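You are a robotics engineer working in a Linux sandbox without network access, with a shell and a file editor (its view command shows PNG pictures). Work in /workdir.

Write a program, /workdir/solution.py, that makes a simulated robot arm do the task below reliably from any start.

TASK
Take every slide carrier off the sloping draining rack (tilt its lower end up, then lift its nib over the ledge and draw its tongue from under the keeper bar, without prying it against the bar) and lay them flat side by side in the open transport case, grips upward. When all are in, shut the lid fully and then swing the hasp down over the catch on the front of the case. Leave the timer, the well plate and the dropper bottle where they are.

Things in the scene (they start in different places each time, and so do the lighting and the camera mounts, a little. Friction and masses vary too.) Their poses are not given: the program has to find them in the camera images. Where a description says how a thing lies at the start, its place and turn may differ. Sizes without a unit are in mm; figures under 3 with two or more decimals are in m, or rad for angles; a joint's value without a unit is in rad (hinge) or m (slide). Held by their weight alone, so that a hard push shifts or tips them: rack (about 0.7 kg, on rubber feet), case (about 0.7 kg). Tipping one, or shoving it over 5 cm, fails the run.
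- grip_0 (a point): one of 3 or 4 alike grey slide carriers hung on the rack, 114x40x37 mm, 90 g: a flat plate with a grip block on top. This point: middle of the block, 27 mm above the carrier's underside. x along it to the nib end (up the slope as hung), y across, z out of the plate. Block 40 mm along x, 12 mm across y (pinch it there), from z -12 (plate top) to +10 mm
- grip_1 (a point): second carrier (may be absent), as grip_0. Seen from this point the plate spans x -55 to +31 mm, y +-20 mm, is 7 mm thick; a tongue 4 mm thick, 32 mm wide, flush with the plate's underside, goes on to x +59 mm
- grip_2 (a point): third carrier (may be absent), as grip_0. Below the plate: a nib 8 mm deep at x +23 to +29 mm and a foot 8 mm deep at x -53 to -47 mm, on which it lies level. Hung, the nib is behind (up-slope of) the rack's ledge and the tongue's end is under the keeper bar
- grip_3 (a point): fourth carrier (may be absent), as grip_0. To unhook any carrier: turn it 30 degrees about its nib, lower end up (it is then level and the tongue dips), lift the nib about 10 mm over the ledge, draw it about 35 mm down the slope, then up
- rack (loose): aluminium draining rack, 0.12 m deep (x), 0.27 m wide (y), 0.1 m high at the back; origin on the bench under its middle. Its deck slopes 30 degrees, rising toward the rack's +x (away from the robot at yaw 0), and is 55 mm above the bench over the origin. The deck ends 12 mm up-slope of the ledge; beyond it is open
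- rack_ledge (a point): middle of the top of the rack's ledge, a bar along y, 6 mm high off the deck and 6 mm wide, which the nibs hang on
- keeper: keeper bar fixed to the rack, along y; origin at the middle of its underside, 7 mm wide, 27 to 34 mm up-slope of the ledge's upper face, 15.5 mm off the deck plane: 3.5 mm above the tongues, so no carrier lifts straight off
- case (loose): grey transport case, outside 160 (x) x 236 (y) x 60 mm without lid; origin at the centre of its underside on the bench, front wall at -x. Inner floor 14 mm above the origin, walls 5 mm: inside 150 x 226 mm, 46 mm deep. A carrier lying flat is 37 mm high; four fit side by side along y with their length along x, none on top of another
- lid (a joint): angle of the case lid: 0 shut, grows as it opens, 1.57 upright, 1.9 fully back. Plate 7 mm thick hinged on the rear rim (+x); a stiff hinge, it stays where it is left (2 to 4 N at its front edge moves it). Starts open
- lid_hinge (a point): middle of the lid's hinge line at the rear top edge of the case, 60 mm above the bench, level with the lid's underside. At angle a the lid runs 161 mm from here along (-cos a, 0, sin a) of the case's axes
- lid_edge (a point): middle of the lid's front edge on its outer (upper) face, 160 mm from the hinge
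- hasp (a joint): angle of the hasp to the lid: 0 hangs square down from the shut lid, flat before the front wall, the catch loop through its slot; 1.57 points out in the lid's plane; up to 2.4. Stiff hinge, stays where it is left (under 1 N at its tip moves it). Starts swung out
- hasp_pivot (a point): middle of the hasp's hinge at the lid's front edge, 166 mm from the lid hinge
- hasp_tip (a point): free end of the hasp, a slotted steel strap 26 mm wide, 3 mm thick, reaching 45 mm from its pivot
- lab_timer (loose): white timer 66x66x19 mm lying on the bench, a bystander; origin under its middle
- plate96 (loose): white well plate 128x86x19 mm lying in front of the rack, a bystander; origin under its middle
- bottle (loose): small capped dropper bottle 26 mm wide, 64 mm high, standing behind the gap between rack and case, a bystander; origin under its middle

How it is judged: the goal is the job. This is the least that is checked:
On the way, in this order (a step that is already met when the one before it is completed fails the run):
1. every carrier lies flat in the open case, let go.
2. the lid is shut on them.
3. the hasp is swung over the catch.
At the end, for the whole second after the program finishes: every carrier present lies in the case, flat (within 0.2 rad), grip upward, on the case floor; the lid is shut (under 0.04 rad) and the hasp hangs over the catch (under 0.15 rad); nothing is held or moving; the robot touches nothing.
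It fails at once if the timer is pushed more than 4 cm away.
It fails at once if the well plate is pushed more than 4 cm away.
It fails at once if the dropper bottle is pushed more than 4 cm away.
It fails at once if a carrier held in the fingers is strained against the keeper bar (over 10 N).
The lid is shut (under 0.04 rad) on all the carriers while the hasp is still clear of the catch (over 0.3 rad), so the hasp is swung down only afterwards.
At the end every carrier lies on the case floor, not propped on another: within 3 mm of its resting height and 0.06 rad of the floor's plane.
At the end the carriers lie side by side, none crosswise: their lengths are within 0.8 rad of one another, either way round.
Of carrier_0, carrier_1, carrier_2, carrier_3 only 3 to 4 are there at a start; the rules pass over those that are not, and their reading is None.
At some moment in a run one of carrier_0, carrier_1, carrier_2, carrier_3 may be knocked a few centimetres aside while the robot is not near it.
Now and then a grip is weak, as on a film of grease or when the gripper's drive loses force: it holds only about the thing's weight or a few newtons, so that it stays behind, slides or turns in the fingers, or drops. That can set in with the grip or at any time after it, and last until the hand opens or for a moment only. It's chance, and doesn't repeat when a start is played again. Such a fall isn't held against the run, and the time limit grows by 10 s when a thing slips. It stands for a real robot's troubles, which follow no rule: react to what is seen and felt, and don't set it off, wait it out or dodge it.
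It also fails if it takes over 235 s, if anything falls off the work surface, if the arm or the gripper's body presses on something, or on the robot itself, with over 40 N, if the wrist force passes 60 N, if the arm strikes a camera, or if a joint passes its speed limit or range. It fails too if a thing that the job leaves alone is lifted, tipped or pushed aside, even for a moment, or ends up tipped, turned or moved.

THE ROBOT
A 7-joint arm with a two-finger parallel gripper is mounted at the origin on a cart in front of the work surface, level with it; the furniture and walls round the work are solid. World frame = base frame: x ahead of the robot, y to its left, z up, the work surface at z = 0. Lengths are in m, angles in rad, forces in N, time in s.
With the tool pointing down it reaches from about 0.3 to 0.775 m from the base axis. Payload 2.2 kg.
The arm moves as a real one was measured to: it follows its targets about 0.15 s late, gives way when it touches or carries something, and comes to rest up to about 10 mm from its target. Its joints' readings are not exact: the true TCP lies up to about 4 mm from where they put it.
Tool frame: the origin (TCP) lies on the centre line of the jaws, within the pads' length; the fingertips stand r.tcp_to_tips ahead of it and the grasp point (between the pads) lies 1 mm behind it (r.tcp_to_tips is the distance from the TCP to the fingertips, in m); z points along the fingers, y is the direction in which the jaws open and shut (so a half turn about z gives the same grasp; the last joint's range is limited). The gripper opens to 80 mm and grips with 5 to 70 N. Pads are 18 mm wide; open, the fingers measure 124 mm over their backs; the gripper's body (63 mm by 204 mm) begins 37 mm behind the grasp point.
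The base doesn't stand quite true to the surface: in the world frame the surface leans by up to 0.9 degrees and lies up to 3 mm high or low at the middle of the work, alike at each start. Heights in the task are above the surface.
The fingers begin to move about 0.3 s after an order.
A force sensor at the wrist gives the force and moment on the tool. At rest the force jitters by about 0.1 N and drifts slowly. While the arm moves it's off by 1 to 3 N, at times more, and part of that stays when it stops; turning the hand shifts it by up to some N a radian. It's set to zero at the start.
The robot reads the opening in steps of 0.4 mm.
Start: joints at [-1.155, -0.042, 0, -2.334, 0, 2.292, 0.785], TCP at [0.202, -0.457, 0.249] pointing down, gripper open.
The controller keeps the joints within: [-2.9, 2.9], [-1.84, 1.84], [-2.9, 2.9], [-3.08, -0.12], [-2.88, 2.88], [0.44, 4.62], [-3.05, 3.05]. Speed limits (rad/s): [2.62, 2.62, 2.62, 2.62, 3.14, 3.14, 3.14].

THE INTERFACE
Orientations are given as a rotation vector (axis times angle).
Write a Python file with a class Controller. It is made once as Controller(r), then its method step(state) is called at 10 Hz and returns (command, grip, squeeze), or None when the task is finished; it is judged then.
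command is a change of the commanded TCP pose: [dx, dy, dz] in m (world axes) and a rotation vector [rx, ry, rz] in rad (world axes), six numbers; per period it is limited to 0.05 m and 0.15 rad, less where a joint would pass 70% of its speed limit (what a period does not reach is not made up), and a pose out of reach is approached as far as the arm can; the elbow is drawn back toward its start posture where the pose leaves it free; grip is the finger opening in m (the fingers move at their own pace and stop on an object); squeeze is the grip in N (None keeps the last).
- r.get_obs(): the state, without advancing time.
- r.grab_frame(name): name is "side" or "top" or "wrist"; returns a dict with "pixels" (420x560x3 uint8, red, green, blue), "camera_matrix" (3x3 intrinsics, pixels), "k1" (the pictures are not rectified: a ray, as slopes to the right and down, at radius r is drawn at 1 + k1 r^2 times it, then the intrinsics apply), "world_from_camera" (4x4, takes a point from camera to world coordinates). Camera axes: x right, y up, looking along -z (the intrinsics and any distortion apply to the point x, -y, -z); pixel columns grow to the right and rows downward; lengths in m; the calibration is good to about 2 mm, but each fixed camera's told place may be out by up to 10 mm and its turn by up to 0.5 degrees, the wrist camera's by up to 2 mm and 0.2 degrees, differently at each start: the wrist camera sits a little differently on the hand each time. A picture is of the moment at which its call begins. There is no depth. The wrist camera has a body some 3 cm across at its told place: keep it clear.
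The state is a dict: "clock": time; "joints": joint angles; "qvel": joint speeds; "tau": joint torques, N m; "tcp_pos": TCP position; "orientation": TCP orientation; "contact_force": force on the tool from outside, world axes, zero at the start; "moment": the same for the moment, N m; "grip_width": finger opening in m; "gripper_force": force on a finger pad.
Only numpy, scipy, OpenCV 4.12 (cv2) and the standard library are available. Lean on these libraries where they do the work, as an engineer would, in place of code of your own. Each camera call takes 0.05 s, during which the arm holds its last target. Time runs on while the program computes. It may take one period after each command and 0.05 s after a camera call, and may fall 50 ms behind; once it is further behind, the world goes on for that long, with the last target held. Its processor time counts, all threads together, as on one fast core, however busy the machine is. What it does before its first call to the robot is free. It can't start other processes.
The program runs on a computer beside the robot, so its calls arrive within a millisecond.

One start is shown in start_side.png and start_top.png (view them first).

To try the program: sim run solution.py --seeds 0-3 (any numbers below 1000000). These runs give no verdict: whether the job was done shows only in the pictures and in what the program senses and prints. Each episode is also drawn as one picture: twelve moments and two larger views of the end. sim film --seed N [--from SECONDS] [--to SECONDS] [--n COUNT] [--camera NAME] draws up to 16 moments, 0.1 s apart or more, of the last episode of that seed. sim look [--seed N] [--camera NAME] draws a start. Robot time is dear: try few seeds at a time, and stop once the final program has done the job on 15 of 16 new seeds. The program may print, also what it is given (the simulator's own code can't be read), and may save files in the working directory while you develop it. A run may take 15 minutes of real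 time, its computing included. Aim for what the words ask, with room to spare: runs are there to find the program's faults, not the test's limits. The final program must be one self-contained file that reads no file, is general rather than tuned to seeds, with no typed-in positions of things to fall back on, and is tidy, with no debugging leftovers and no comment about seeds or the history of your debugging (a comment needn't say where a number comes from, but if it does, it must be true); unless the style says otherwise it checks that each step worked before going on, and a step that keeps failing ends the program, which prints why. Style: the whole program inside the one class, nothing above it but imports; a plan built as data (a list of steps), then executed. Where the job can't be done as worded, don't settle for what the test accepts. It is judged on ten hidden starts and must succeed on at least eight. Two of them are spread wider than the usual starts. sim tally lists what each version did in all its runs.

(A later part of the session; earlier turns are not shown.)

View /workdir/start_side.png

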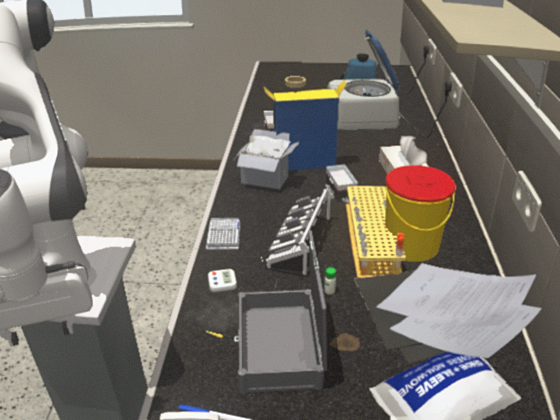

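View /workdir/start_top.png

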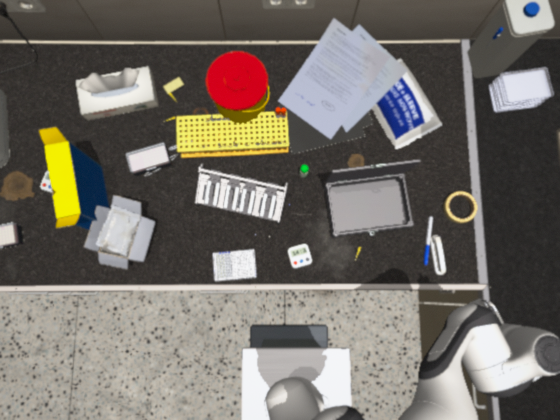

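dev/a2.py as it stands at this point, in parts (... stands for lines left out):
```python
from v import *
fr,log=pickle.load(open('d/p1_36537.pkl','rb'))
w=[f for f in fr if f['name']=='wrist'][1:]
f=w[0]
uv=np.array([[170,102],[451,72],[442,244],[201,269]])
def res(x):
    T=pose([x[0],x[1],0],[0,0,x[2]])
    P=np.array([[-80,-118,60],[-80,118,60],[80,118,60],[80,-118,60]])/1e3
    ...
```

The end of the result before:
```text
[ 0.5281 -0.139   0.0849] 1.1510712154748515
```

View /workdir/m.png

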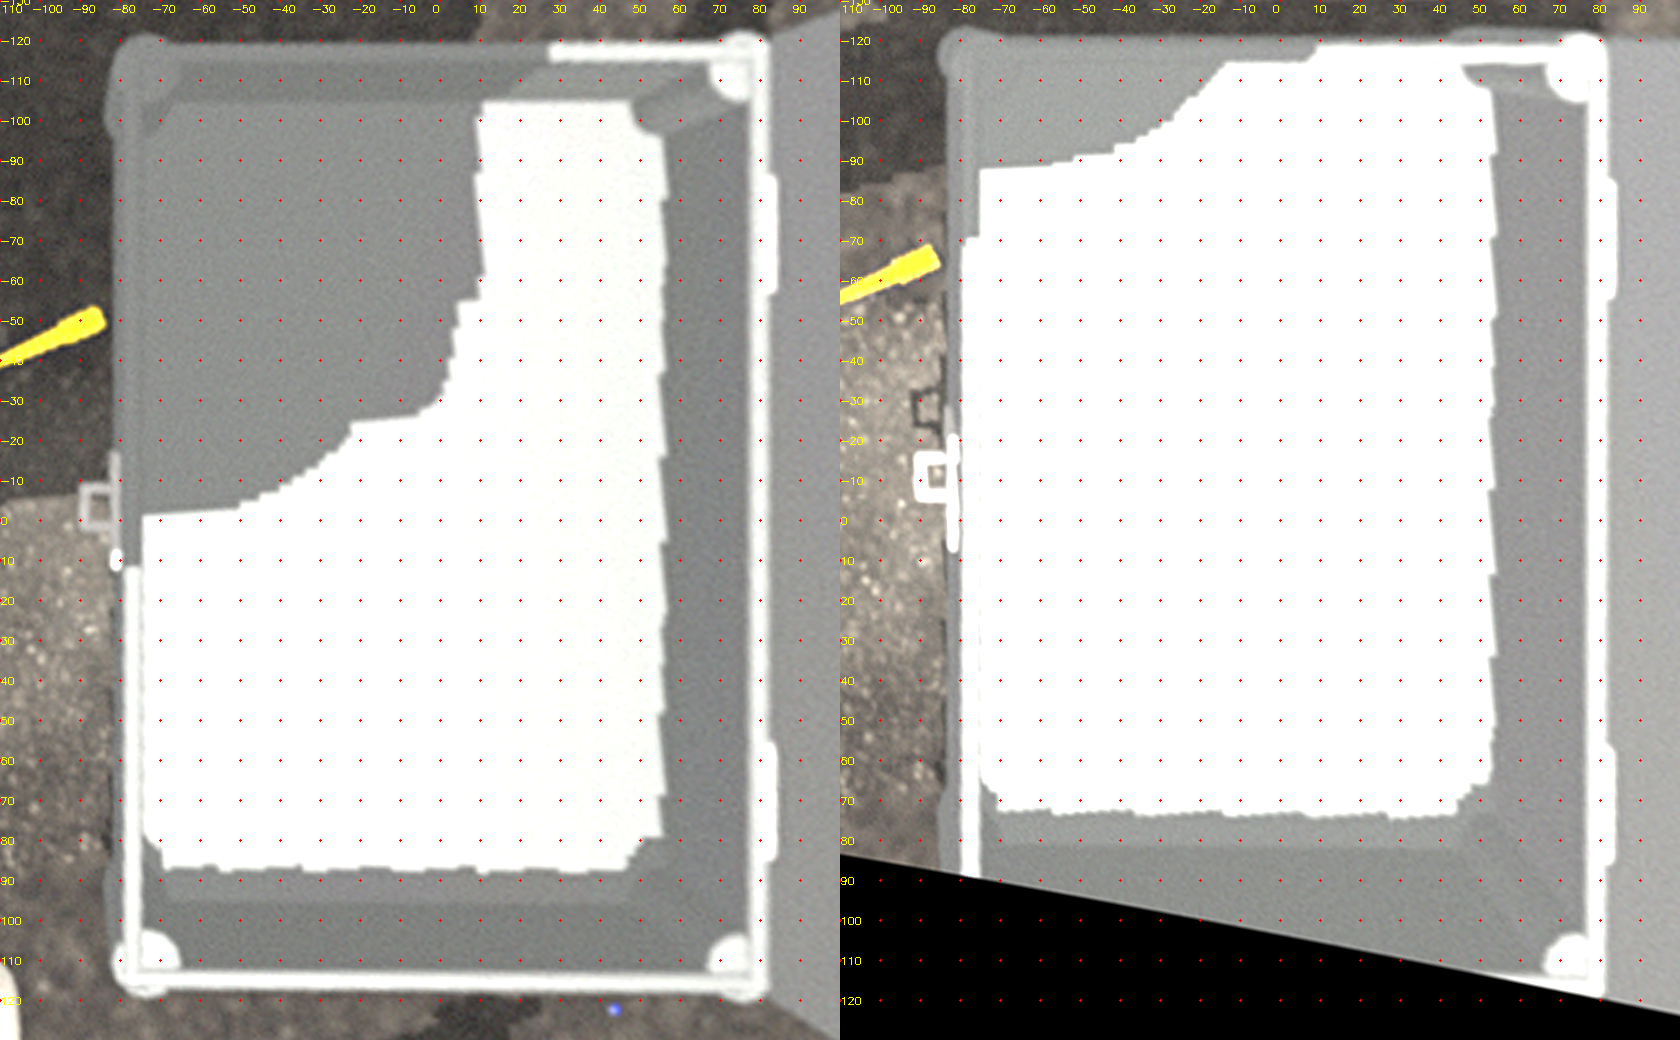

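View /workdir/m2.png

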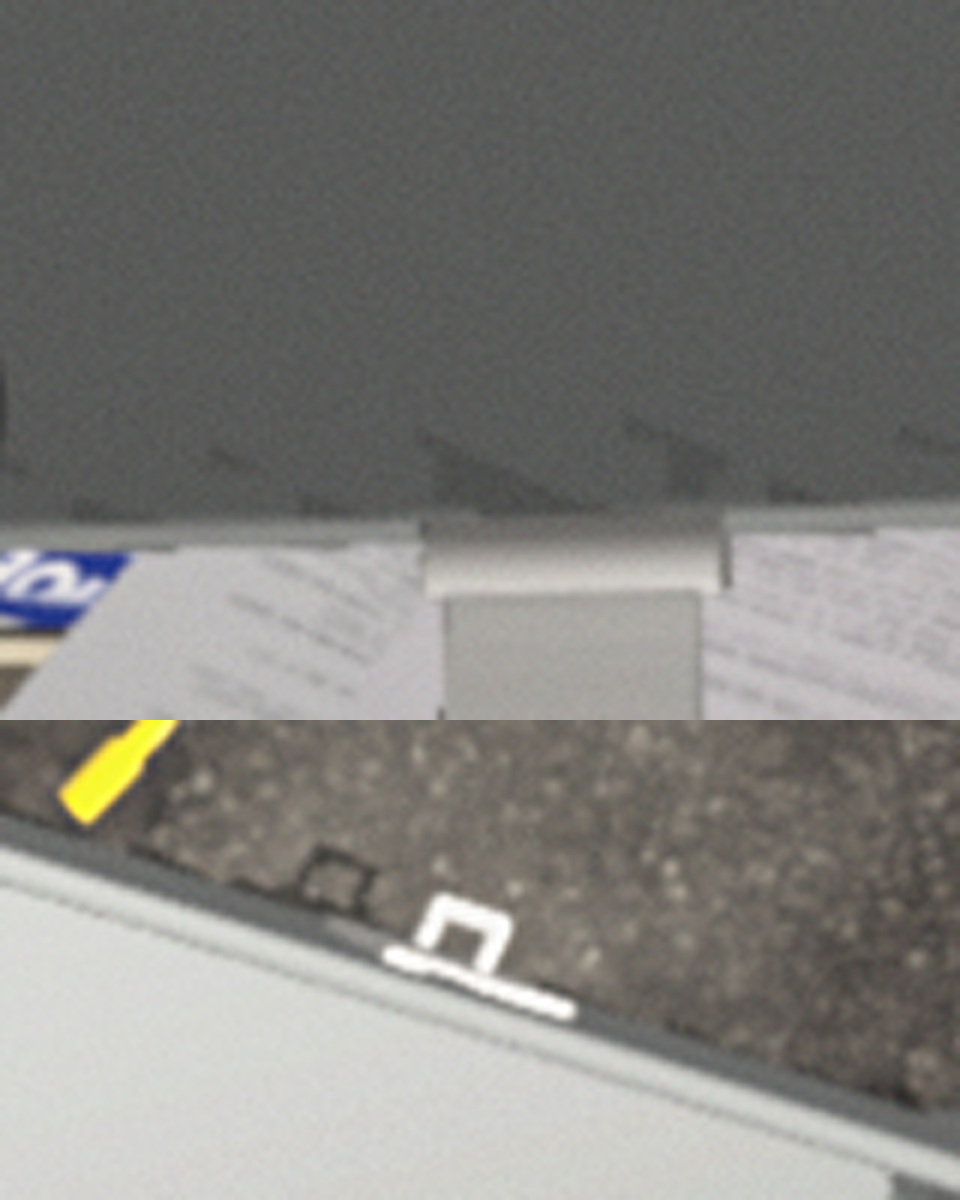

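```bash
cd /workdir; cat > solution.py <<'E'
from functools import partial
from types import SimpleNamespace

import cv2
import numpy as np
from scipy.ndimage import maximum_filter, uniform_filter1d
from scipy.optimize import least_squares
from scipy.spatial.transform import Rotation, Slerp


class Controller:
    """Moves the slide carriers from the rack into the case, then shuts the lid and the hasp.

    Things are found by fitting models of their edges to the pictures. Poses are 4x4 matrices.
    Sizes in the shape models are written in mm, all else is in m, rad, N and s. Every action is a
    generator that yields one command per period and raises Fault when one of its checks fails.
    """

    class Fault(Exception):
        """A step did not work."""

    PERIOD = 0.1
    SLOPE = np.pi / 6
    SQUEEZE = 30.0
    JAWS = 0.030            # opening with which a grip block is approached
    CARRY_Z = 0.155         # height at which a held carrier clears the rack
    HIGH_Z = 0.32           # height at which the fingertips clear the open lid and its hasp
    REST_Z = 0.041          # height of the grip point of a carrier lying in the case
    HALF_INSIDE = 0.113     # half the case's inner width
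    SEEN = 0.55             # edge score from which a fit is believed

    def __init__(self, r):
        self.r = r
        self.build_models()
        self.state = r.get_obs()
        self.target = self.tcp()        # the pose commanded so far
        self.wanted = [self.tcp()] * 3  # the latest poses asked for, newest last
        self.trim = np.zeros(6)         # offset of the command that cancels the arm's sag
        self.opening = 0.08
        self.held = None                # pose of the held carrier in the tool frame
        self.rack = self.case = None
        self.lid = np.pi / 2
        self.count = 0
        self.hung, self.stowed, self.astray = [], [], []
        self.lost_at = None
        plan = [
            ("find the rack and the case", self.locate, 2),
            ("measure the case", self.measure_case, 2),
            ("count the carriers", self.count_carriers, 2),
            *[(f"stow carrier {n}", partial(self.stow, n), 5) for n in (1, 2, 3, 4)],
            ("shut the lid", self.shut_lid, 3),
            ("swing the hasp down", self.swing_hasp, 3),
        ]
        self.commands = self.execute(plan)

    def step(self, state):
        self.state = state
        command = next(self.commands, None)
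        return None if command is None else (command, self.opening, self.SQUEEZE)

    def execute(self, plan):
        """Runs the steps in order, trying each up to its number of times."""
        for name, action, tries in plan:
            for attempt in range(1, tries + 1):
                try:
                    yield from action()
                    self.say(f"{name}: done")
                    break
                except self.Fault as fault:
                    self.say(f"{name}: try {attempt} failed: {fault}")
            else:
                self.say(f"stopping: could not {name}")
                return

    def say(self, text):
        print(f"[{self.state['clock']:5.1f} s] {text}")

    # ---------------------------------------------------------------- geometry

    @staticmethod
    def pose(x=0.0, y=0.0, z=0.0, rx=0.0, ry=0.0, rz=0.0):
        """Pose from a position and a rotation vector."""
        matrix = np.eye(4)
        matrix[:3, :3] = cv2.Rodrigues(np.array([rx, ry, rz], float))[0]
        matrix[:3, 3] = x, y, z
        return matrix

    @staticmethod
    def apply(pose, points):
        return np.asarray(points) @ pose[:3, :3].T + pose[:3, 3]

    @staticmethod
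    def within(frame, pose):
        """The pose as seen from the frame."""
        return np.linalg.solve(frame, pose)

    @staticmethod
    def change(start, end):
        """Translation and rotation vector, in world axes, that take one pose to another."""
        turn = Rotation.from_matrix(end[:3, :3] @ start[:3, :3].T)
        return np.r_[end[:3, 3] - start[:3, 3], turn.as_rotvec()]

    def shifted(self, pose, change):
        """The pose after a change given in world axes."""
        moved = self.pose(0, 0, 0, *change[3:]) @ pose if len(change) > 3 else pose.copy()
        moved[:3, 3] = pose[:3, 3] + change[:3]
        return moved

    @staticmethod
    def yaw(pose):
        return np.arctan2(pose[1, 0], pose[0, 0])

    @staticmethod
    def lean(pose):
        return np.arccos(np.clip(pose[2, 2], -1, 1))

    def hand(self, frame, x=0.0, y=0.0, z=0.0, yaw=0.0, tilt=0.0):
        """Tool pose in a frame: fingers down, swung by tilt toward +x; the camera on the -x side."""
        return frame @ self.pose(x, y, z, rz=yaw) @ self.pose(ry=np.pi - tilt)

    def deck(self):
        """Frame of the rack's deck: x up the slope, z out of it."""
        return self.rack @ self.pose(z=0.055, ry=-self.SLOPE)

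    def lid_frame(self, angle):
        """Frame at the hinge, in the case's frame; the lid runs along its -x, outer face up."""
        return self.pose(0.08, 0, 0.06, ry=angle)

    def hasp_frame(self, angle):
        """Frame at the hasp's pivot, in the lid's frame; the strap runs along its -x, outer face up."""
        return self.pose(-0.166, 0, 0.0035, ry=angle - np.pi / 2)

    # ---------------------------------------------------------------- shape models

    @staticmethod
    def line(start, end, pitch, signed=True):
        """Edge samples, one per row: point, direction, and whether the left side is the brighter."""
        start, end = np.array(start, float), np.array(end, float)
        length = np.linalg.norm(end - start)
        n = max(2, round(length / pitch))
        points = start + np.outer((np.arange(n) + 0.5) / n, end - start)
        return np.c_[points / 1000, np.tile(np.r_[(end - start) / length, signed], (n, 1))]

    def rectangle(self, x0, x1, y0, y1, z, pitch, inside="bright", sides=(0, 1, 2, 3)):
        """Edge samples of a rectangle's sides, numbered -y, +x, +y, -x; inside: bright, dark or any."""
        corners = [(x0, y0, z), (x1, y0, z), (x1, y1, z), (x0, y1, z), (x0, y0, z)]
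        order = -1 if inside == "dark" else 1
        return np.vstack([self.line(*corners[i:i + 2][::order], pitch, inside != "any") for i in sides])

    @staticmethod
    def box(x0, x1, y0, y1, z0, z1):
        return np.array([[x0, y0, z0], [x1, y1, z1]]) / 1000

    def moved(self, pose, edges):
        return np.c_[self.apply(pose, edges[:, :3]), edges[:, 3:6] @ pose[:3, :3].T, edges[:, 6]]

    def build_models(self):
        """Edges and solids of the things. Marks not in the task's text were measured in pictures."""
        rect, box, model = self.rectangle, self.box, SimpleNamespace
        block, plate = box(-20, 20, -6, 6, -12, 10), box(-55, 31, -20, 20, -19, -12)
        self.carrier_solids = [block, plate, box(31, 59, -16, 16, -19, -15)]
        self.strips = model(solids=[block], edges=np.vstack(
            [rect(-49, 25, y, y + 10, -11.5, 4, sides=(0, 2)) for y in (-18, 8)]
            + [rect(-49, 25, y + 1, y + 9, -11.5, 1.5, sides=(1, 3)) for y in (-18, 8)]))
        self.tongue = model(solids=[block, plate],
                            edges=rect(33, 59, -16, 16, -15, 2, "any", (0, 1, 2)))

        deck = self.pose(z=0.055, ry=-self.SLOPE)
        outline = [rect(-60, 35, -134, 134, 0, 6, sides=(3,)), rect(-60, 35, -134, 134, 4, 3, sides=(0, 2)),
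                   rect(50, 57, -130, 130, 19, 6, sides=(1,))]
        details = [rect(-60, 35, -128, 128, 0, 8, sides=(1,)), rect(50, 57, -130, 130, 19, 8, sides=(3,))]
        self.rack_outline = model(solids=[], edges=self.moved(deck, np.vstack(outline)))
        self.rack_model = model(solids=[], edges=self.moved(deck, np.vstack(outline + details)))

        rim = [rect(-80, 80, -108, 108, 60, 5, sides=(1, 3)), rect(-70, 70, -118, 118, 60, 5, sides=(0, 2))]
        inner = [rect(-75, 75, -100, 100, 60, 5, "dark", (1,)), rect(-65, 65, -113, 113, 60, 5, "dark", (0, 2))]
        self.case_outline = model(solids=[], edges=np.vstack(rim))
        self.case_model = model(solids=[], edges=np.vstack(rim + inner))
        self.walls = [box(-80, -75, -118, 118, 0, 60), box(75, 80, -118, 118, 0, 60),
                      box(-80, 80, -118, -113, 0, 60), box(-80, 80, 113, 118, 0, 60)]
        self.lid_inner = model(solids=[], edges=rect(-160, -20, -118, 118, 0, 5, "any", (0, 2, 3)))
        self.lid_outer = model(solids=[], edges=rect(-160, 0, -118, 118, 7, 5))
        self.hasp_model = model(solids=[], edges=rect(-45, -8, -13, 13, 1.5, 2, "any", (0, 2, 3)))

        self.hand_hull = np.array(
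            [(x, y, z) for x in (-32, 32) for y in (-102, 102) for z in (-38, -105)]
            + [(x, y, z) for x in (-50, 50) for y in (-35, 35) for z in (-110, -260)]
            + [(x, y, 20) for x in (-60, 60) for y in (-20, 20)] + [(103, 19, -84)]) / 1000

    def finger_solids(self, width):
        gap = width * 500
        return [self.box(-11, 11, *sorted((side * gap, side * (gap + thick))), -45, z)
                for side in (-1, 1) for thick, z in ((12, 9), (24, -10))]

    # ---------------------------------------------------------------- vision

    def snap(self, name="wrist"):
        """Takes a picture, prepared for edge fitting, and notes what the hand hides in it."""
        self.state = self.r.get_obs()
        frame, tool = self.r.grab_frame(name), self.tcp()
        grey = cv2.cvtColor(frame["pixels"], cv2.COLOR_RGB2GRAY).astype(np.float32)
        image = np.log(cv2.GaussianBlur(grey, (0, 0), 0.8) + 25)
        return SimpleNamespace(
            image=image, slopes=self.slopes(image), matrix=frame["camera_matrix"], k1=frame["k1"],
            eye=frame["world_from_camera"][:3, 3], inverse=np.linalg.inv(frame["world_from_camera"]),
            tool=tool, screens=[(tool, solid) for solid in self.finger_solids(self.state["grip_width"])])

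    @staticmethod
    def slopes(image):
        return np.dstack([cv2.Sobel(image, cv2.CV_32F, dx, 1 - dx, scale=1 / 8) for dx in (1, 0)])

    def project(self, view, points):
        local = self.apply(view.inverse, points)
        rays = local[..., :2] * (1, -1) / np.maximum(-local[..., 2:], 1e-3)
        rays = rays * (1 + view.k1 * np.minimum((rays ** 2).sum(-1, keepdims=True), 1.2))
        return rays @ view.matrix[:2, :2].T + view.matrix[:2, 2]

    @staticmethod
    def sample(image, pixels):
        return cv2.remap(image, pixels.astype(np.float32), None, cv2.INTER_LINEAR,
                         borderMode=cv2.BORDER_REPLICATE)

    def hidden(self, eye, points, screens):
        """Which points lie behind one of the screens, each a pose and a box."""
        mask = np.zeros(len(points), bool)
        for pose, solid in screens:
            inverse = np.linalg.inv(pose)
            start = self.apply(inverse, eye)
            crossings = (solid[:, None] - start) / (self.apply(inverse, points) - start + 1e-12)
            enter, leave = crossings.min(0).max(1), crossings.max(0).min(1)
            mask |= (enter < leave) & (enter < 0.99) & (leave > 0)
        return mask

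    def trace(self, view, model, pose):
        """The model's edge samples in sight: their indices, pixels, and normals to the brighter side."""
        edges = self.moved(pose, model.edges)
        pixels = self.project(view, edges[:, :3])
        along = self.project(view, edges[:, :3] + 1e-3 * edges[:, 3:6]) - pixels
        normals = along[:, ::-1] * (1, -1) / (np.linalg.norm(along, axis=1, keepdims=True) + 1e-9)
        shown = ((pixels > 3) & (pixels < np.array(view.image.shape[::-1]) - 4)).all(1)
        shown &= ~self.hidden(view.eye, edges[:, :3], view.screens + [(pose, s) for s in model.solids])
        return np.flatnonzero(shown), pixels[shown], normals[shown]

    def profile(self, view, model, trace, offsets):
        """Contrast across each edge sample at the given offsets in pixels, and the full slope there."""
        index, pixels, normals = trace
        slopes = self.sample(view.slopes, pixels[:, None] + offsets[:, None] * normals[:, None])
        across = (slopes * normals[:, None]).sum(-1)
        return np.where(model.edges[index, 6:] > 0, across, abs(across)), np.linalg.norm(slopes, axis=-1)

    def score(self, views, model, pose, least=0.35):
        """How well the pictures bear out the model's edges, up to 1; low if too few are in sight."""
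        marks = [np.zeros(0)]
        for view in views:
            trace = self.trace(view, model, pose)
            if len(trace[0]):
                across, slope = self.profile(view, model, trace, np.array([-0.7, 0.0, 0.7]))
                marks.append(((across / np.hypot(slope, 0.02)) ** 3).max(1))
        marks = np.concatenate(marks)
        return marks.sum() / max(len(marks), least * len(model.edges))

    def fit(self, views, model, guess, spread, reaches=(6, 3, 2)):
        """Pulls the model's pose onto the nearest edges; spread: how far each coordinate may be off."""
        spread, shift = np.array(spread), np.zeros(6)

        def misfit(trial):
            pose = guess @ self.pose(*trial * spread)
            gaps = np.concatenate([((self.project(view, self.apply(pose, points)) - found) * normals).sum(1)
                                   for view, points, found, normals in matches])
            return np.r_[gaps / (1 + (gaps / (0.3 * reach)) ** 2) ** 0.4, trial]

        for reach in reaches:
            offsets, matches = np.arange(-reach, reach + 0.1, 0.25), []
            for view in views:
                index, pixels, normals = trace = self.trace(view, model, guess @ self.pose(*shift * spread))
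                if len(index):
                    across, slope = self.profile(view, model, trace, offsets)
                    strength = np.where(across > 0.8 * slope, across, 0) * (1 - 0.4 * (offsets / reach) ** 2)
                    good = strength.max(1) > 0.012
                    found = pixels + offsets[strength.argmax(1), None] * normals
                    matches.append((view, model.edges[index[good], :3], found[good], normals[good]))
            if matches:
                shift = least_squares(misfit, shift, method="lm", xtol=1e-3, ftol=1e-3, max_nfev=40).x
        pose = guess @ self.pose(*shift * spread)
        return self.score(views, model, pose), pose

    def search(self, view, model, frame, half, yaws, cell, limit, least=0.3):
        """Best placings of a model slid and turned in the frame's xy plane: a list of poses."""
        axes = [np.arange(-h, h, cell) for h in half]
        points = np.dstack([*np.meshgrid(*axes), np.full((len(axes[1]), len(axes[0])), model.edges[:, 2].mean())])
        pixels = self.project(view, self.apply(frame, points))
        slopes = self.slopes(cv2.GaussianBlur(self.sample(view.image, pixels), (0, 0), 0.8))
        slopes /= np.hypot(np.linalg.norm(slopes, axis=-1, keepdims=True), 0.04)
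        slopes[((pixels < 0) | (pixels >= view.image.shape[::-1])).any(-1)] = 0
        radius = int(np.linalg.norm(model.edges[:, :2], axis=1).max() / cell) + 2
        scores = []
        for yaw in yaws:
            edges = self.moved(self.pose(rz=yaw), model.edges)
            column, row = np.rint(edges[:, :2] / cell).astype(int).T + radius
            kernel = np.zeros((2 * radius + 1, 2 * radius + 1, 2), np.float32)
            np.add.at(kernel, (row, column), edges[:, [4, 3]] * (-1, 1) / len(edges))
            scores.append(sum(cv2.filter2D(slopes[..., i], -1, kernel[..., i], borderType=cv2.BORDER_CONSTANT)
                              for i in (0, 1)))
        best, turn = np.max(scores, 0), np.argmax(scores, 0)
        peaks = np.argwhere((best == maximum_filter(best, int(0.03 / cell))) & (best > least))
        peaks = sorted(peaks, key=lambda peak: -best[tuple(peak)])[:limit]
        return [frame @ self.pose(axes[0][j], axes[1][i], rz=yaws[turn[i, j]]) for i, j in peaks]

    def refit(self, views, model, guess, name):
        """Measures the rack or the case near a rough pose."""
        starts = self.search(views[0], model, guess, (0.14, 0.18), np.arange(-0.12, 0.13, 0.02), 0.002, 2, 0.15)
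        fits = [self.fit(views, model, self.pose(*start[:2, 3], guess[2, 3], rz=self.yaw(start)),
                         (0.01, 0.01, 0.005, 0.005, 0.005, 0.05), (8, 4, 2, 2)) for start in starts]
        score, pose = max(fits, key=lambda fit: fit[0], default=(0, None))
        if score < 0.3:
            raise self.Fault(f"the {name} is not where it was seen")
        return pose

    def find_carriers(self, views, frame, half, yaws):
        """Poses of the carriers that lie roughly in the frame's xy plane."""
        found = []
        for start in self.search(views[0], self.strips, frame, half, yaws, 0.002, 6):
            score, pose = self.fit(views, self.strips, start, (0.01, 0.01, 0.01, 0.15, 0.15, 0.15), (6, 4, 2, 2))
            if score > self.SEEN:
                found.append((score, pose))
        return self.distinct([pose for _, pose in sorted(found, key=lambda fit: -fit[0])])

    def middle(self, carrier):
        """The point between a carrier's two pale strips, the same whichever way round it lies."""
        return self.apply(carrier, (-0.012, 0, -0.0115))

    def distinct(self, carriers):
        kept = []
        for carrier in carriers:
            if all(np.linalg.norm(self.middle(carrier) - self.middle(other)) > 0.03 for other in kept):
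                kept.append(carrier)
        return kept

    def hinge_angle(self, views, model, frame_at, angles):
        """The angle at which a hinged part fits the pictures best, and its score."""
        scores = [self.score(views, model, frame_at(angle)) for angle in angles]
        return angles[np.argmax(scores)], max(scores)

    # ---------------------------------------------------------------- motion

    def tcp(self):
        return self.pose(*self.state["tcp_pos"], *self.state["orientation"])

    def force(self):
        return np.array(self.state["contact_force"])

    def tick(self, pose, gain=0.3):
        """One period toward the pose, with integral feedback on where the arm should be by now."""
        self.trim += gain * np.clip(self.change(self.tcp(), self.wanted[-2]), *np.outer((-1, 1), [0.006] * 3 + [0.04] * 3))
        self.wanted = self.wanted[1:] + [pose]
        command = self.change(self.target, self.shifted(pose, self.trim))
        command /= max(1, np.linalg.norm(command[:3]) / 0.05, np.linalg.norm(command[3:]) / 0.15)
        self.target = self.shifted(self.target, command)
        yield command
        if self.held is not None and self.state["grip_width"] < 0.006:
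            self.held, self.lost_at = None, self.tcp()
            raise self.Fault("the carrier slipped out of the fingers")

    def pause(self, seconds, gain=0.0):
        for _ in range(round(seconds / self.PERIOD)):
            yield from self.tick(self.wanted[-1], gain)

    def yield_to_contact(self):
        """Takes the pose the arm has reached as the one wanted, so that it stops pressing."""
        self.wanted = [self.tcp()] * 3

    def timed(self, waypoints, speed, spin):
        """One pose per period from the present one through the waypoints, corners rounded."""
        poses = np.array([self.wanted[-1], *waypoints])
        legs = np.array([self.change(a, b) for a, b in zip(poses, poses[1:])])
        durations = np.maximum(np.linalg.norm(legs[:, :3], axis=1) / speed, np.linalg.norm(legs[:, 3:], axis=1) / spin)
        knots = np.r_[0, np.cumsum(durations + 1e-4)]
        times = np.pad(np.linspace(0, knots[-1], int(knots[-1] / self.PERIOD) + 2), 1, "edge")
        turns = Slerp(knots, Rotation.from_matrix(poses[:, :3, :3]))(times).as_matrix().reshape(-1, 9)
        places = np.transpose([np.interp(times, knots, poses[:, i, 3]) for i in range(3)])
        rows = uniform_filter1d(np.c_[places, turns], 4, axis=0, mode="nearest", origin=-1)
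        rows = np.vstack([rows, np.r_[places[-1], turns[-1]]])
        return [self.pose(*row[:3], *Rotation.from_matrix(row[3:].reshape(3, 3)).as_rotvec()) for row in rows]

    def move(self, waypoints, speed=0.25, spin=0.9, limit=15.0, settle=None, gain=0.3):
        """Follows the waypoints, then waits until within settle of the last. Faults on a collision."""
        tare = self.force()
        path = self.timed(waypoints, speed, spin)
        for n, pose in enumerate(path + path[-1:] * (20 if settle else 0)):
            error = self.change(self.tcp(), pose)
            if n > len(path) and np.linalg.norm(error * (1, 1, 1, 0.12, 0.12, 0.12)) < settle:
                return
            yield from self.tick(pose, gain)
            push = np.linalg.norm(self.force() - tare)
            if push > limit:
                self.yield_to_contact()
                raise self.Fault(f"met {push:.0f} N of resistance")

    def touch(self, goal, push, speed=0.02):
        """Moves straight toward the goal until something pushes back; tells whether anything did."""
        tare, way = self.force(), self.change(self.wanted[-1], goal)[:3]
        for pose in self.timed([goal], speed, 0.5) + [goal] * 3:
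            yield from self.tick(pose, 0.15)
            if (tare - self.force()) @ way / np.linalg.norm(way) > push:
                self.yield_to_contact()
                return True
        return False

    def jaws(self, opening):
        """Orders an opening and waits for the fingers to come to rest."""
        self.opening = opening
        yield from self.pause(0.5)
        for _ in range(20):
            before = self.state["grip_width"]
            yield from self.pause(self.PERIOD)
            if abs(self.state["grip_width"] - before) < 3e-4:
                break

    def clear_of_lid(self, pose):
        """The tool pose, drawn toward the case's front as far as needed to pass the open lid."""
        x, y, z = self.apply(self.within(self.case, pose), self.hand_hull).T
        room = 0.062 + 2 * np.maximum(0, np.maximum(abs(y) - 0.14, z - 0.28))
        if self.lid < 0.5:
            return pose
        return self.shifted(pose, -max(0, (x - room).max()) * self.case[:3, 0])

    @staticmethod
    def twist(pose):
        """Turn of the hand from facing radially outward, counted within the last joint's range."""
        azimuth = np.arctan2(-pose[0, 1], pose[1, 1])
        side = np.arctan2(pose[0, 1], -pose[1, 1]) - np.arctan2(pose[1, 3], pose[0, 3])
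        return (side + 2.0) % (2 * np.pi) - 2.0

    def travel(self, goal, height, settle=0.003):
        """Goes to the goal by way of the given height, round the lid, turning the way the wrist can."""
        start = self.wanted[-1]
        first, last = (self.shifted(p, (0, 0, max(0, height - p[2, 3]))) for p in (start, goal))
        swing = (self.twist(last) - self.twist(first)
                 + np.arctan2(last[1, 3], last[0, 3]) - np.arctan2(first[1, 3], first[0, 3]))
        rest = self.change(first, self.shifted(last, (0, 0, 0, 0, 0, -swing)))
        route = [self.shifted(self.shifted(first, u * rest), (0, 0, 0, 0, 0, u * swing))
                 for u in np.linspace(0, 1, 12)]
        yield from self.move([first, *map(self.clear_of_lid, route), goal], settle=settle)

    # ---------------------------------------------------------------- looking

    def locate(self):
        """Rough poses of the rack and the case from the top camera."""
        yield from self.pause(self.PERIOD)
        view, bench = self.snap("top"), self.pose(0.55)
        for name, model in (("rack", self.rack_outline), ("case", self.case_outline)):
            starts = self.search(view, model, bench, (0.33, 0.6), np.arange(-0.7, 0.71, 0.04), 0.003, 4, 0.2)
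            fits = [self.fit([view], model, start, (0.01, 0.01, 1e-4, 1e-4, 1e-4, 0.05), (3, 2)) for start in starts]
            score, pose = max(fits, key=lambda fit: fit[0], default=(0, None))
            if score < 0.3:
                raise self.Fault(f"no {name} in the top picture")
            setattr(self, name, pose)

    def easy_yaw(self, frame, y=0.0):
        """The least turn from the frame's x axis that keeps the last joint off its limit."""
        x, y = self.apply(frame, (0, y, 0))[:2]
        return min(0.0, np.arctan2(y, x) + 0.45 - self.yaw(frame))

    def measure_case(self):
        self.opening = self.JAWS
        yaw, views = self.easy_yaw(self.case), []
        for x, z, tilt in ((0.0, self.HIGH_Z, 0.05), (-0.02, 0.22, 0.1)):
            yield from self.travel(self.clear_of_lid(self.hand(self.case, x, 0.02, z, yaw, tilt)), z, 0.006)
            views.append(self.snap())
            self.case = self.refit(views, self.case_model, self.case, "case")
        self.lid, score = self.hinge_angle(views, self.lid_inner, lambda a: self.case @ self.lid_frame(a),
                                           np.arange(1.3, 2.0, 0.01))
        if score < 0.3:
            raise self.Fault("the open lid is not to be seen")

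    def look_at_rack(self, view):
        """Updates the rack's pose and the carriers on it that the picture shows."""
        deck = self.deck() @ self.pose(z=0.027)
        seen = self.find_carriers([view], deck, (0.11, 0.16), np.arange(-0.48, 0.49, 0.08))
        unseen = [carrier for carrier in self.hung
                  if len(self.trace(view, self.strips, carrier)[0]) < 0.6 * len(self.strips.edges)]
        self.hung = self.distinct([carrier for carrier in seen if self.is_hung(carrier)] + unseen)

    def is_hung(self, carrier):
        local = self.within(self.deck(), carrier)
        return -0.006 < local[0, 3] < 0.015 and abs(local[2, 3] - 0.027) < 0.008 and self.lean(local) < 0.15

    def survey_rack(self):
        yield from self.travel(self.hand(self.rack, -0.01, 0.015, 0.21, tilt=0.15), self.CARRY_Z, 0.006)
        view = self.snap()
        self.rack = self.refit([view], self.rack_model, self.rack, "rack")
        self.hung = []
        self.look_at_rack(view)

    def count_carriers(self):
        yield from self.survey_rack()
        self.count = len(self.hung)
        self.say(f"{self.count} carriers on the rack")
        if not 3 <= self.count <= 4:
            raise self.Fault("there should be three or four")

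    def look_in_case(self):
        """Goes over the case and sorts the carriers in it into those lying well and those astray."""
        goal = self.hand(self.case, -0.005, 0.025, self.CARRY_Z + 0.01, self.easy_yaw(self.case) / 2, 0.3)
        yield from self.travel(self.clear_of_lid(goal), self.CARRY_Z, 0.008)
        view = self.snap()
        if self.held is not None:
            self.check_hold(view)
            view.screens += [(view.tool @ self.held, solid) for solid in self.carrier_solids]
        score, pose = self.fit([view], self.case_model, self.case, (0.005, 0.005, 0.003, 0.003, 0.003, 0.02), (8, 4, 2))
        if score > 0.3:
            self.case = pose
        view.screens += [(self.case, wall) for wall in self.walls]
        seen = self.find_carriers([view], self.case @ self.pose(z=self.REST_Z), (0.1, 0.13),
                                  np.arange(-1.6, 1.6, 0.08))
        self.stowed = [carrier for carrier in seen if self.is_stowed(carrier)]

    def is_stowed(self, carrier):
        local = self.within(self.case, carrier)
        return (abs(local[0, 3]) < 0.06 and abs(local[1, 3]) < self.HALF_INSIDE and abs(local[1, 0]) < 0.35
                and abs(local[2, 3] - self.REST_Z) < 0.006 and self.lean(local) < 0.12)

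    def check_hold(self, view):
        """Measures the carrier in the fingers; returns how far it has slid and turned since the last time."""
        expected = view.tool @ self.held
        fits = []
        for pitch in (0, -0.25, 0.25, -0.5, 0.5):
            fits.append(self.fit([view], self.strips, expected @ self.pose(ry=pitch),
                                 (0.005, 0.002, 0.005, 0.02, 0.15, 0.02), (24, 12, 5, 2)))
            if fits[-1][0] > 0.8:
                break
        score, pose = max(fits, key=lambda fit: fit[0])
        if score < self.SEEN:
            return np.inf, np.inf
        self.held = self.within(view.tool, pose)
        slip = self.change(expected, pose)
        return np.linalg.norm(slip[:3]), np.linalg.norm(slip[3:])

    # ---------------------------------------------------------------- carriers

    def stow(self, number):
        """Brings the number of carriers lying in the case up to the given one."""
        while len(self.stowed) < min(number, self.count):
            before = len(self.stowed)
            if self.held is None:
                yield from self.take_from_rack()
            yield from self.lay_in_case()
            yield from self.look_in_case()
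            if len(self.stowed) <= before:
                raise self.Fault(f"{len(self.stowed)} carriers lie well in the case")

    def carrying(self, carrier):
        """The tool pose that puts the held carrier at the given pose."""
        return carrier @ np.linalg.inv(self.held)

    def grasp(self, carrier, tool, stand_off):
        """Comes down along the fingers onto a grip block and pinches it."""
        yield from self.move([tool @ self.pose(z=-stand_off)], speed=0.12, settle=0.002, limit=10)
        yield from self.move([tool], speed=0.05, settle=0.001, limit=8)
        yield from self.jaws(0.0)
        if not 0.009 < self.state["grip_width"] < 0.016:
            width = self.state["grip_width"]
            yield from self.let_go()
            raise self.Fault(f"the fingers shut to {width * 1000:.0f} mm, not on a grip block")
        self.held = self.within(self.tcp(), carrier)

    def let_go(self, opening=JAWS):
        self.held = None
        yield from self.jaws(opening)
        yield from self.move([self.wanted[-1] @ self.pose(z=-0.04)], speed=0.12)

    def take_from_rack(self):
        if not self.hung:
            yield from self.survey_rack()
        if not self.hung:
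            raise self.Fault("no carrier is left on the rack")
        self.opening = self.JAWS
        carrier = min(self.hung, key=lambda c: np.linalg.norm(c[:3, 3] - self.case[:3, 3]))
        y = self.within(self.deck(), carrier)[1, 3]
        yield from self.travel(self.hand(self.deck(), 0, y, 0.09), self.CARRY_Z)
        self.look_at_rack(self.snap())
        self.hung.sort(key=lambda c: np.linalg.norm(c[:3, 3] - carrier[:3, 3]))
        if not self.hung or np.linalg.norm(self.hung[0][:3, 3] - carrier[:3, 3]) > 0.06:
            raise self.Fault("the carrier is no longer where it hung")
        local = self.within(self.deck(), self.hung[0])
        carrier = self.deck() @ self.pose(*local[:3, 3], rz=self.yaw(local))
        yield from self.grasp(carrier, self.hand(carrier, z=0.001), 0.022)
        yield from self.unhook()
        self.hung.pop(0)

    def unhook(self):
        """Tilts the held carrier level about its nib, lifts the nib over the ledge and draws it out."""
        self.check_hold(self.snap())
        grasped = self.tcp()
        nib = self.deck()
        nib[:3, 3] = self.apply(grasped @ self.held, (0.026, 0, -0.027))

        def stage(tilt, lift, draw=0.0):
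            carrier = nib @ self.pose(ry=tilt) @ self.pose(-0.026, 0, 0.027)
            return self.carrying(self.shifted(carrier, self.rack[:3, :3] @ (-draw, 0, lift)))

        tilting = [stage(u * self.SLOPE, u * 0.004) for u in np.linspace(0.2, 1, 5)]
        try:
            for waypoints in (tilting, [stage(self.SLOPE, 0.009)]):
                yield from self.move(waypoints, speed=0.03, spin=0.25, limit=7, settle=0.0015)
                slid, turned = self.check_hold(self.snap())
                if slid > 0.003 or turned > 0.08:
                    raise self.Fault("the carrier slipped in the fingers on the rack")
        except self.Fault:
            self.held = None
            yield from self.move([grasped], speed=0.03, spin=0.5)
            yield from self.let_go()
            raise
        yield from self.move([stage(self.SLOPE, 0.009, 0.015), stage(self.SLOPE, 0.006, 0.035)], speed=0.04, limit=7)
        yield from self.move([stage(self.SLOPE, 0.02, 0.042), stage(self.SLOPE, 0.045, 0.042)], speed=0.1, limit=8)

    def free_place(self):
        """The y in the case for the next carrier, leaving room for those to come; None if there is none."""
        taken = []
        for carrier in self.stowed:
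            corners = [(x, y, 0) for x in (-0.055, 0.059) for y in (-0.02, 0.02)]
            ys = self.apply(self.within(self.case, carrier), corners)[:, 1]
            taken.append((ys.min(), ys.max()))
        bounds = np.reshape([-self.HALF_INSIDE + 0.004, *np.ravel(sorted(taken)), self.HALF_INSIDE - 0.004], (-1, 2))
        widths, shares = bounds[:, 1] - bounds[:, 0], np.zeros(len(bounds))
        for _ in range(max(1, self.count - len(self.stowed))):
            shares[np.argmax((widths - 0.04 * (shares + 1)) / (shares + 2))] += 1
        gaps = (widths - 0.04 * shares) / (shares + 1)
        if gaps[shares > 0].min() < 0.002:
            return None
        first = np.flatnonzero(shares)[0]
        return bounds[first, 0] + min(gaps[first], 0.02) + 0.02

    def lay_in_case(self):
        yield from self.look_in_case()
        y = self.free_place()
        if y is None:
            raise self.Fault("there is no room in the case")
        rest = self.case @ self.pose(-0.006, y, self.REST_Z)
        above = [self.carrying(rest @ self.pose(z=z)) for z in (0.065, 0.022, -0.006)]
        yield from self.move(above[:1], speed=0.15, spin=0.6, settle=0.003)
        yield from self.move(above[1:2], speed=0.08, settle=0.0015, limit=8)
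        yield from self.touch(above[2], 2.0)
        height = self.within(rest, self.tcp() @ self.held)[2, 3]
        if height > 0.007:
            yield from self.move(above[:1], speed=0.1)
            raise self.Fault(f"the carrier met something {height * 1000:.0f} mm above the floor")
        yield from self.let_go(0.024)

    # ---------------------------------------------------------------- lid and hasp

    def near_side(self):
        """+1 or -1: the side of the case, along its y, that is nearer the robot."""
        return -np.sign(self.case[:3, 1] @ self.case[:3, 3])

    def lid_push(self, angle, radius, gap=0.0):
        """Tool pose with the shut fingertips on the lid's outer face, the hand beside the hasp."""
        side = self.near_side()
        point = self.apply(self.lid_frame(angle), (-radius, side * 0.062, 0.007 + gap + 0.009 * np.sin(angle)))
        for tilt in np.arange(0, 0.5, 0.05):
            tool = (self.case @ self.pose(*point, ry=-tilt) @ self.hand(np.eye(4), yaw=-side * np.pi / 2)
                    @ self.pose(z=-self.r.tcp_to_tips))
            flange = self.apply(tool, (0, 0, -0.21))
            if np.hypot(np.hypot(*flange[:2]), flange[2] - 0.333) < 0.775:
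                break
        return tool

    def look_at_front(self):
        """Measures the lowered lid and the hasp from above the case's front; returns the hasp's angle."""
        side = self.near_side()
        yield from self.travel(self.hand(self.case, -0.12, -side * 0.01, 0.2, -side * np.pi / 2), 0.2, 0.005)
        view = self.snap()
        self.lid, _ = self.hinge_angle([view], self.lid_outer, lambda a: self.case @ self.lid_frame(a),
                                       np.arange(-0.04, 2.0, 0.01))
        if self.lid < 0.3:
            _, lid = self.fit([view], self.lid_outer, self.case @ self.lid_frame(self.lid),
                              (0.01, 0.01, 0.002, 0.003, 0.03, 0.05), (16, 8, 4, 2))
            local = self.within(self.case, lid)
            self.lid = np.arcsin(-local[2, 0])
            self.case = lid @ np.linalg.inv(self.lid_frame(self.lid))
        lid = self.case @ self.lid_frame(self.lid)
        return self.hinge_angle([view], self.hasp_model, lambda a: lid @ self.hasp_frame(a),
                                np.arange(-0.04, 2.5, 0.02))[0]

    def shut_lid(self):
        """Sweeps the lid forward with the fingertips and presses it home.

        The tips slide toward the hinge as they go, so that their friction holds the case down.
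        """
        self.opening = 0.0
        angles = np.linspace(self.lid, 0.1, 24)
        radii = np.interp(angles, (0.1, 0.9, 1.5, 1.9), (0.135, 0.128, 0.140, 0.147))
        behind = self.lid_push(self.lid, radii[0], 0.018)
        yield from self.travel(self.shifted(behind, (0, 0, 0.05)), self.HIGH_Z)
        yield from self.move([behind], speed=0.08, limit=8, settle=0.003)
        yield from self.move([self.lid_push(a, r) for a, r in zip(angles, radii)], speed=0.06, limit=20, gain=0.15)
        pressed = yield from self.touch(self.lid_push(0, radii[-1], -0.02), 9.0)
        self.lid = 0.0
        yield from self.look_at_front()
        if not pressed or self.lid > 0.03:
            raise self.Fault(f"the lid stands at {self.lid:.2f} rad")

    def hasp_push(self, angle, gap=0.0):
        """Tool pose with a corner of the shut fingertips on the hasp, ending below the catch."""
        tilt = np.interp(angle, (0.5, 2.0), (0.5, 0.0))
        radius = np.interp(angle, (0.2, 1.2), (0.042, 0.030))
        strap = self.lid_frame(0) @ self.hasp_frame(angle)
        point = self.apply(strap, (-radius, 0, 0.0015 + gap + 0.009 * abs(np.cos(angle + tilt))))
        return self.hand(self.case, *point, np.pi, -tilt) @ self.pose(z=-self.r.tcp_to_tips)

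    def swing_hasp(self):
        sweep = [self.hasp_push(angle) for angle in np.linspace(2.55, 0.25, 20)]
        yield from self.travel(self.shifted(sweep[0], (0, 0, 0.03)), 0.15)
        yield from self.move(sweep, speed=0.035, spin=0.35, limit=12, settle=0.002)
        yield from self.touch(self.hasp_push(0, -0.006), 3.0, 0.012)
        yield from self.move([self.hasp_push(0, 0.025)], speed=0.08)
        angle = yield from self.look_at_front()
        if angle > 0.11 or self.lid > 0.03:
            raise self.Fault(f"the hasp stands at {angle:.2f} rad and the lid at {self.lid:.2f} rad")
E
cat > dev/wrap.py <<'E'
import numpy as np, pickle, cv2, time, os, importlib.util
np.set_printoptions(precision=3,suppress=True,linewidth=200)
spec=importlib.util.spec_from_file_location('sol','/workdir/solution.py'); sol=importlib.util.module_from_spec(spec); spec.loader.exec_module(sol)
class Tap:
    def __init__(s,r): s.r=r; s.tcp_to_tips=r.tcp_to_tips; s.frames=[]
    def get_obs(s): s.st=s.r.get_obs(); return s.st
    def grab_frame(s,n):
        f=s.r.grab_frame(n); f['name']=n; f['st']=s.st; s.frames.append(f); return f
class Controller(sol.Controller):
    def __init__(s,r):
        s.log=[]; s.fits=[]; s.notes=[]; super().__init__(Tap(r)); s.saved=0
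    def snap(s,n='wrist'):
        v=super().snap(n); v.id=len(s.r.frames)-1; s.r.frames[-1]['know']={k:getattr(s,k) for k in ('rack','case','held','lid')}; return v
    def fit(s,views,model,*a,**k):
        sc,p=super().fit(views,model,*a,**k)
        s.fits.append(([v.id for v in views],[n for n,m in vars(s).items() if m is model][0],sc,p)); return sc,p
    def hinge_angle(s,views,model,fa,ang):
        a,sc=super().hinge_angle(views,model,fa,ang); n=[n for n,m in vars(s).items() if m is model][0]
        s.fits.append(([v.id for v in views],n,sc,fa(a))); s.say(f'  {n} {a:.2f} score {sc:.2f}'); return a,sc
    def check_hold(s,v):
        o=super().check_hold(v); s.notes.append((s.state['clock'],f'hold {o} {s.held[:3,3]*1e3} {s.held[0,2]:.3f} {s.fits[-1][2]:.2f}')); return o
    def touch(s,*a,**k):
        o=yield from super().touch(*a,**k); s.notes.append((s.state['clock'],f'touch {o} {s.within(s.case,s.tcp()@(s.held if s.held is not None else np.eye(4)))[:3,3]*1e3}')); return o
    def save(s):
        key=int(abs(s.r.frames[0]['k1'])*1e6)
        pickle.dump((s.r.frames,s.log,s.fits,s.notes),open(f'/workdir/dev/d/r_{key}.pkl','wb')); return key
    def step(s,st):
        s.log.append((st,s.wanted[-1],s.trim.copy(),s.opening))
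        try: o=super().step(st)
        except Exception:
            print('key',s.save()); raise
        if o is None or (st['clock']>230 and not s.saved): s.saved=1; print('key',s.save())
        return o
E
cat > dev/show.py <<'E'
import sys,pickle,numpy as np,cv2
sys.path.insert(0,'/workdir'); import solution
np.set_printoptions(precision=3,suppress=True,linewidth=200)
class Fake:
    tcp_to_tips=.008
    def __init__(s,f): s.f=f
    def get_obs(s): return s.f['st']
    def grab_frame(s,n): return s.f
def load(key): return pickle.load(open(f'/workdir/dev/d/r_{key}.pkl','rb'))
def ctl(f):
    c=solution.Controller(Fake(f))
    for k,v in f.get('know',{}).items(): setattr(c,k,v)
    return c
def view(c,f): c.r.f=f; return c.snap()
def draw(c,f,items,txt='',z=1):
    v=view(c,f); im=cv2.resize(f['pixels'][:,:,::-1].copy(),None,fx=z,fy=z,interpolation=cv2.INTER_CUBIC)
    for name,sc,p in items:
        i,px,n=c.trace(v,getattr(c,name),p); col=(0,255,0) if sc>.55 else (0,200,255) if sc>.3 else (0,0,255)
        px=(px+.5)*z-.5
        for q in px: cv2.circle(im,(int(q[0]*16),int(q[1]*16)),12,col,-1,cv2.LINE_AA,4)
        if len(px): cv2.putText(im,f'{sc:.2f}',tuple(px.mean(0).astype(int)),0,.45,col)
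    cv2.putText(im,txt,(3,14),0,.5,(0,255,255)); return im
def sheet(ims,n=3,name='/workdir/m.png'):
    ims=list(ims)
    while len(ims)%n: ims.append(ims[0]*0)
    cv2.imwrite(name,np.vstack([np.hstack(ims[i:i+n]) for i in range(0,len(ims),n)]))
if __name__=='__main__':
    fr,log,fits,notes=load(sys.argv[1]); c=ctl(fr[0])
    ids=[int(a) for a in sys.argv[2:]]
    if not ids:
        print([(i,round(f['st']['clock'],1)) for i,f in enumerate(fr)])
        for t,n in notes: print(round(t,1),n)
        ids=range(min(9,len(fr)))
    sheet([draw(c,fr[i],[x[1:] for x in fits if x[0][-1]==i%len(fr)],f"{i} t={fr[i]['st']['clock']:.1f}") for i in ids])
E
cat > dev/t_top.py <<'E'
from show import *
import time
f0=pickle.load(open('d/p1_36537.pkl','rb'))[0][0]; ims=[]
for i in range(8,20):
    f=dict(f0); f['pixels']=cv2.imread(f'../pics/look_{i}.png')[:,:,::-1].copy(); c=ctl(f); t=time.process_time()
    fs=[]; of=c.fit
    def fit(v,m,*a): 
        o=of(v,m,*a); fs.append(('rack_outline' if m is c.rack_outline else 'case_outline',*o)); return o
    c.fit=fit
    list(c.locate()); print(i,c.rack[:2,3],round(c.yaw(c.rack),2),c.case[:2,3],round(c.yaw(c.case),2),[round(float(x[1]),2) for x in fs],round(time.process_time()-t,2))
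    ims.append(draw(c,f,fs)[40:330])
sheet(ims)
E
cd dev; python3 t_top.py
```

View /workdir/m.png

```text
8 [0.53  0.166] -0.16 [ 0.533 -0.141] 0.07 [0.98, 0.98, 0.69, 0.76, 0.93, 0.69, 0.55, 0.52] 1.07
9 [0.615 0.172] 0.04 [ 0.587 -0.187] -0.03 [0.98, 0.56, 0.7, 0.69, 0.89, 0.68, 0.59, 0.55] 1.02
10 [0.527 0.171] -0.07 [ 0.595 -0.19 ] -0.13 [0.96, 0.68, 0.65, 0.76, 0.96, 0.71, 0.68, 0.58] 1.01
11 [0.554 0.188] 0.01 [ 0.561 -0.193] -0.11 [0.97, 0.69, 0.97, 0.74, 0.97, 0.59, 0.54, 0.55] 1.04
12 [0.6   0.197] -0.09 [ 0.518 -0.237] -0.1 [0.98, 0.74, 0.68, 0.96, 0.95, 0.74, 0.66, 0.6] 1.02
13 [0.595 0.184] -0.17 [ 0.531 -0.21 ] -0.15 [0.98, 0.72, 0.64, 0.66, 0.97, 0.73, 0.67, 0.59] 1.03
14 [0.547 0.158] -0.01 [ 0.616 -0.212] -0.09 [0.97, 0.69, 0.57, 0.57, 0.95, 0.73, 0.57, 0.53] 1.02
15 [0.55  0.177] -0.09 [ 0.496 -0.181] 0.13 [0.98, 0.76, 0.73, 0.75, 0.95, 0.77, 0.57, 0.57] 1.04
16 [0.518 0.249] 0.23 [ 0.493 -0.146] -0.02 [0.98, 0.72, 0.46, 0.66, 0.97, 0.72, 0.56, 0.53] 1.02
17 [0.529 0.209] 0.11 [ 0.506 -0.2  ] 0.14 [0.97, 0.57, 0.6, 0.67, 0.95, 0.77, 0.58, 0.57] 1.05
18 [0.537 0.145] -0.19 [ 0.527 -0.183] 0.15 [0.97, 0.49, 0.75, 0.62, 0.95, 0.75, 0.6, 0.52] 1.06
19 [0.503 0.182] -0.22 [ 0.489 -0.131] -0.15 [0.97, 0.97, 0.62, 0.61, 0.93, 0.65, 0.55, 0.53] 1.11
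```

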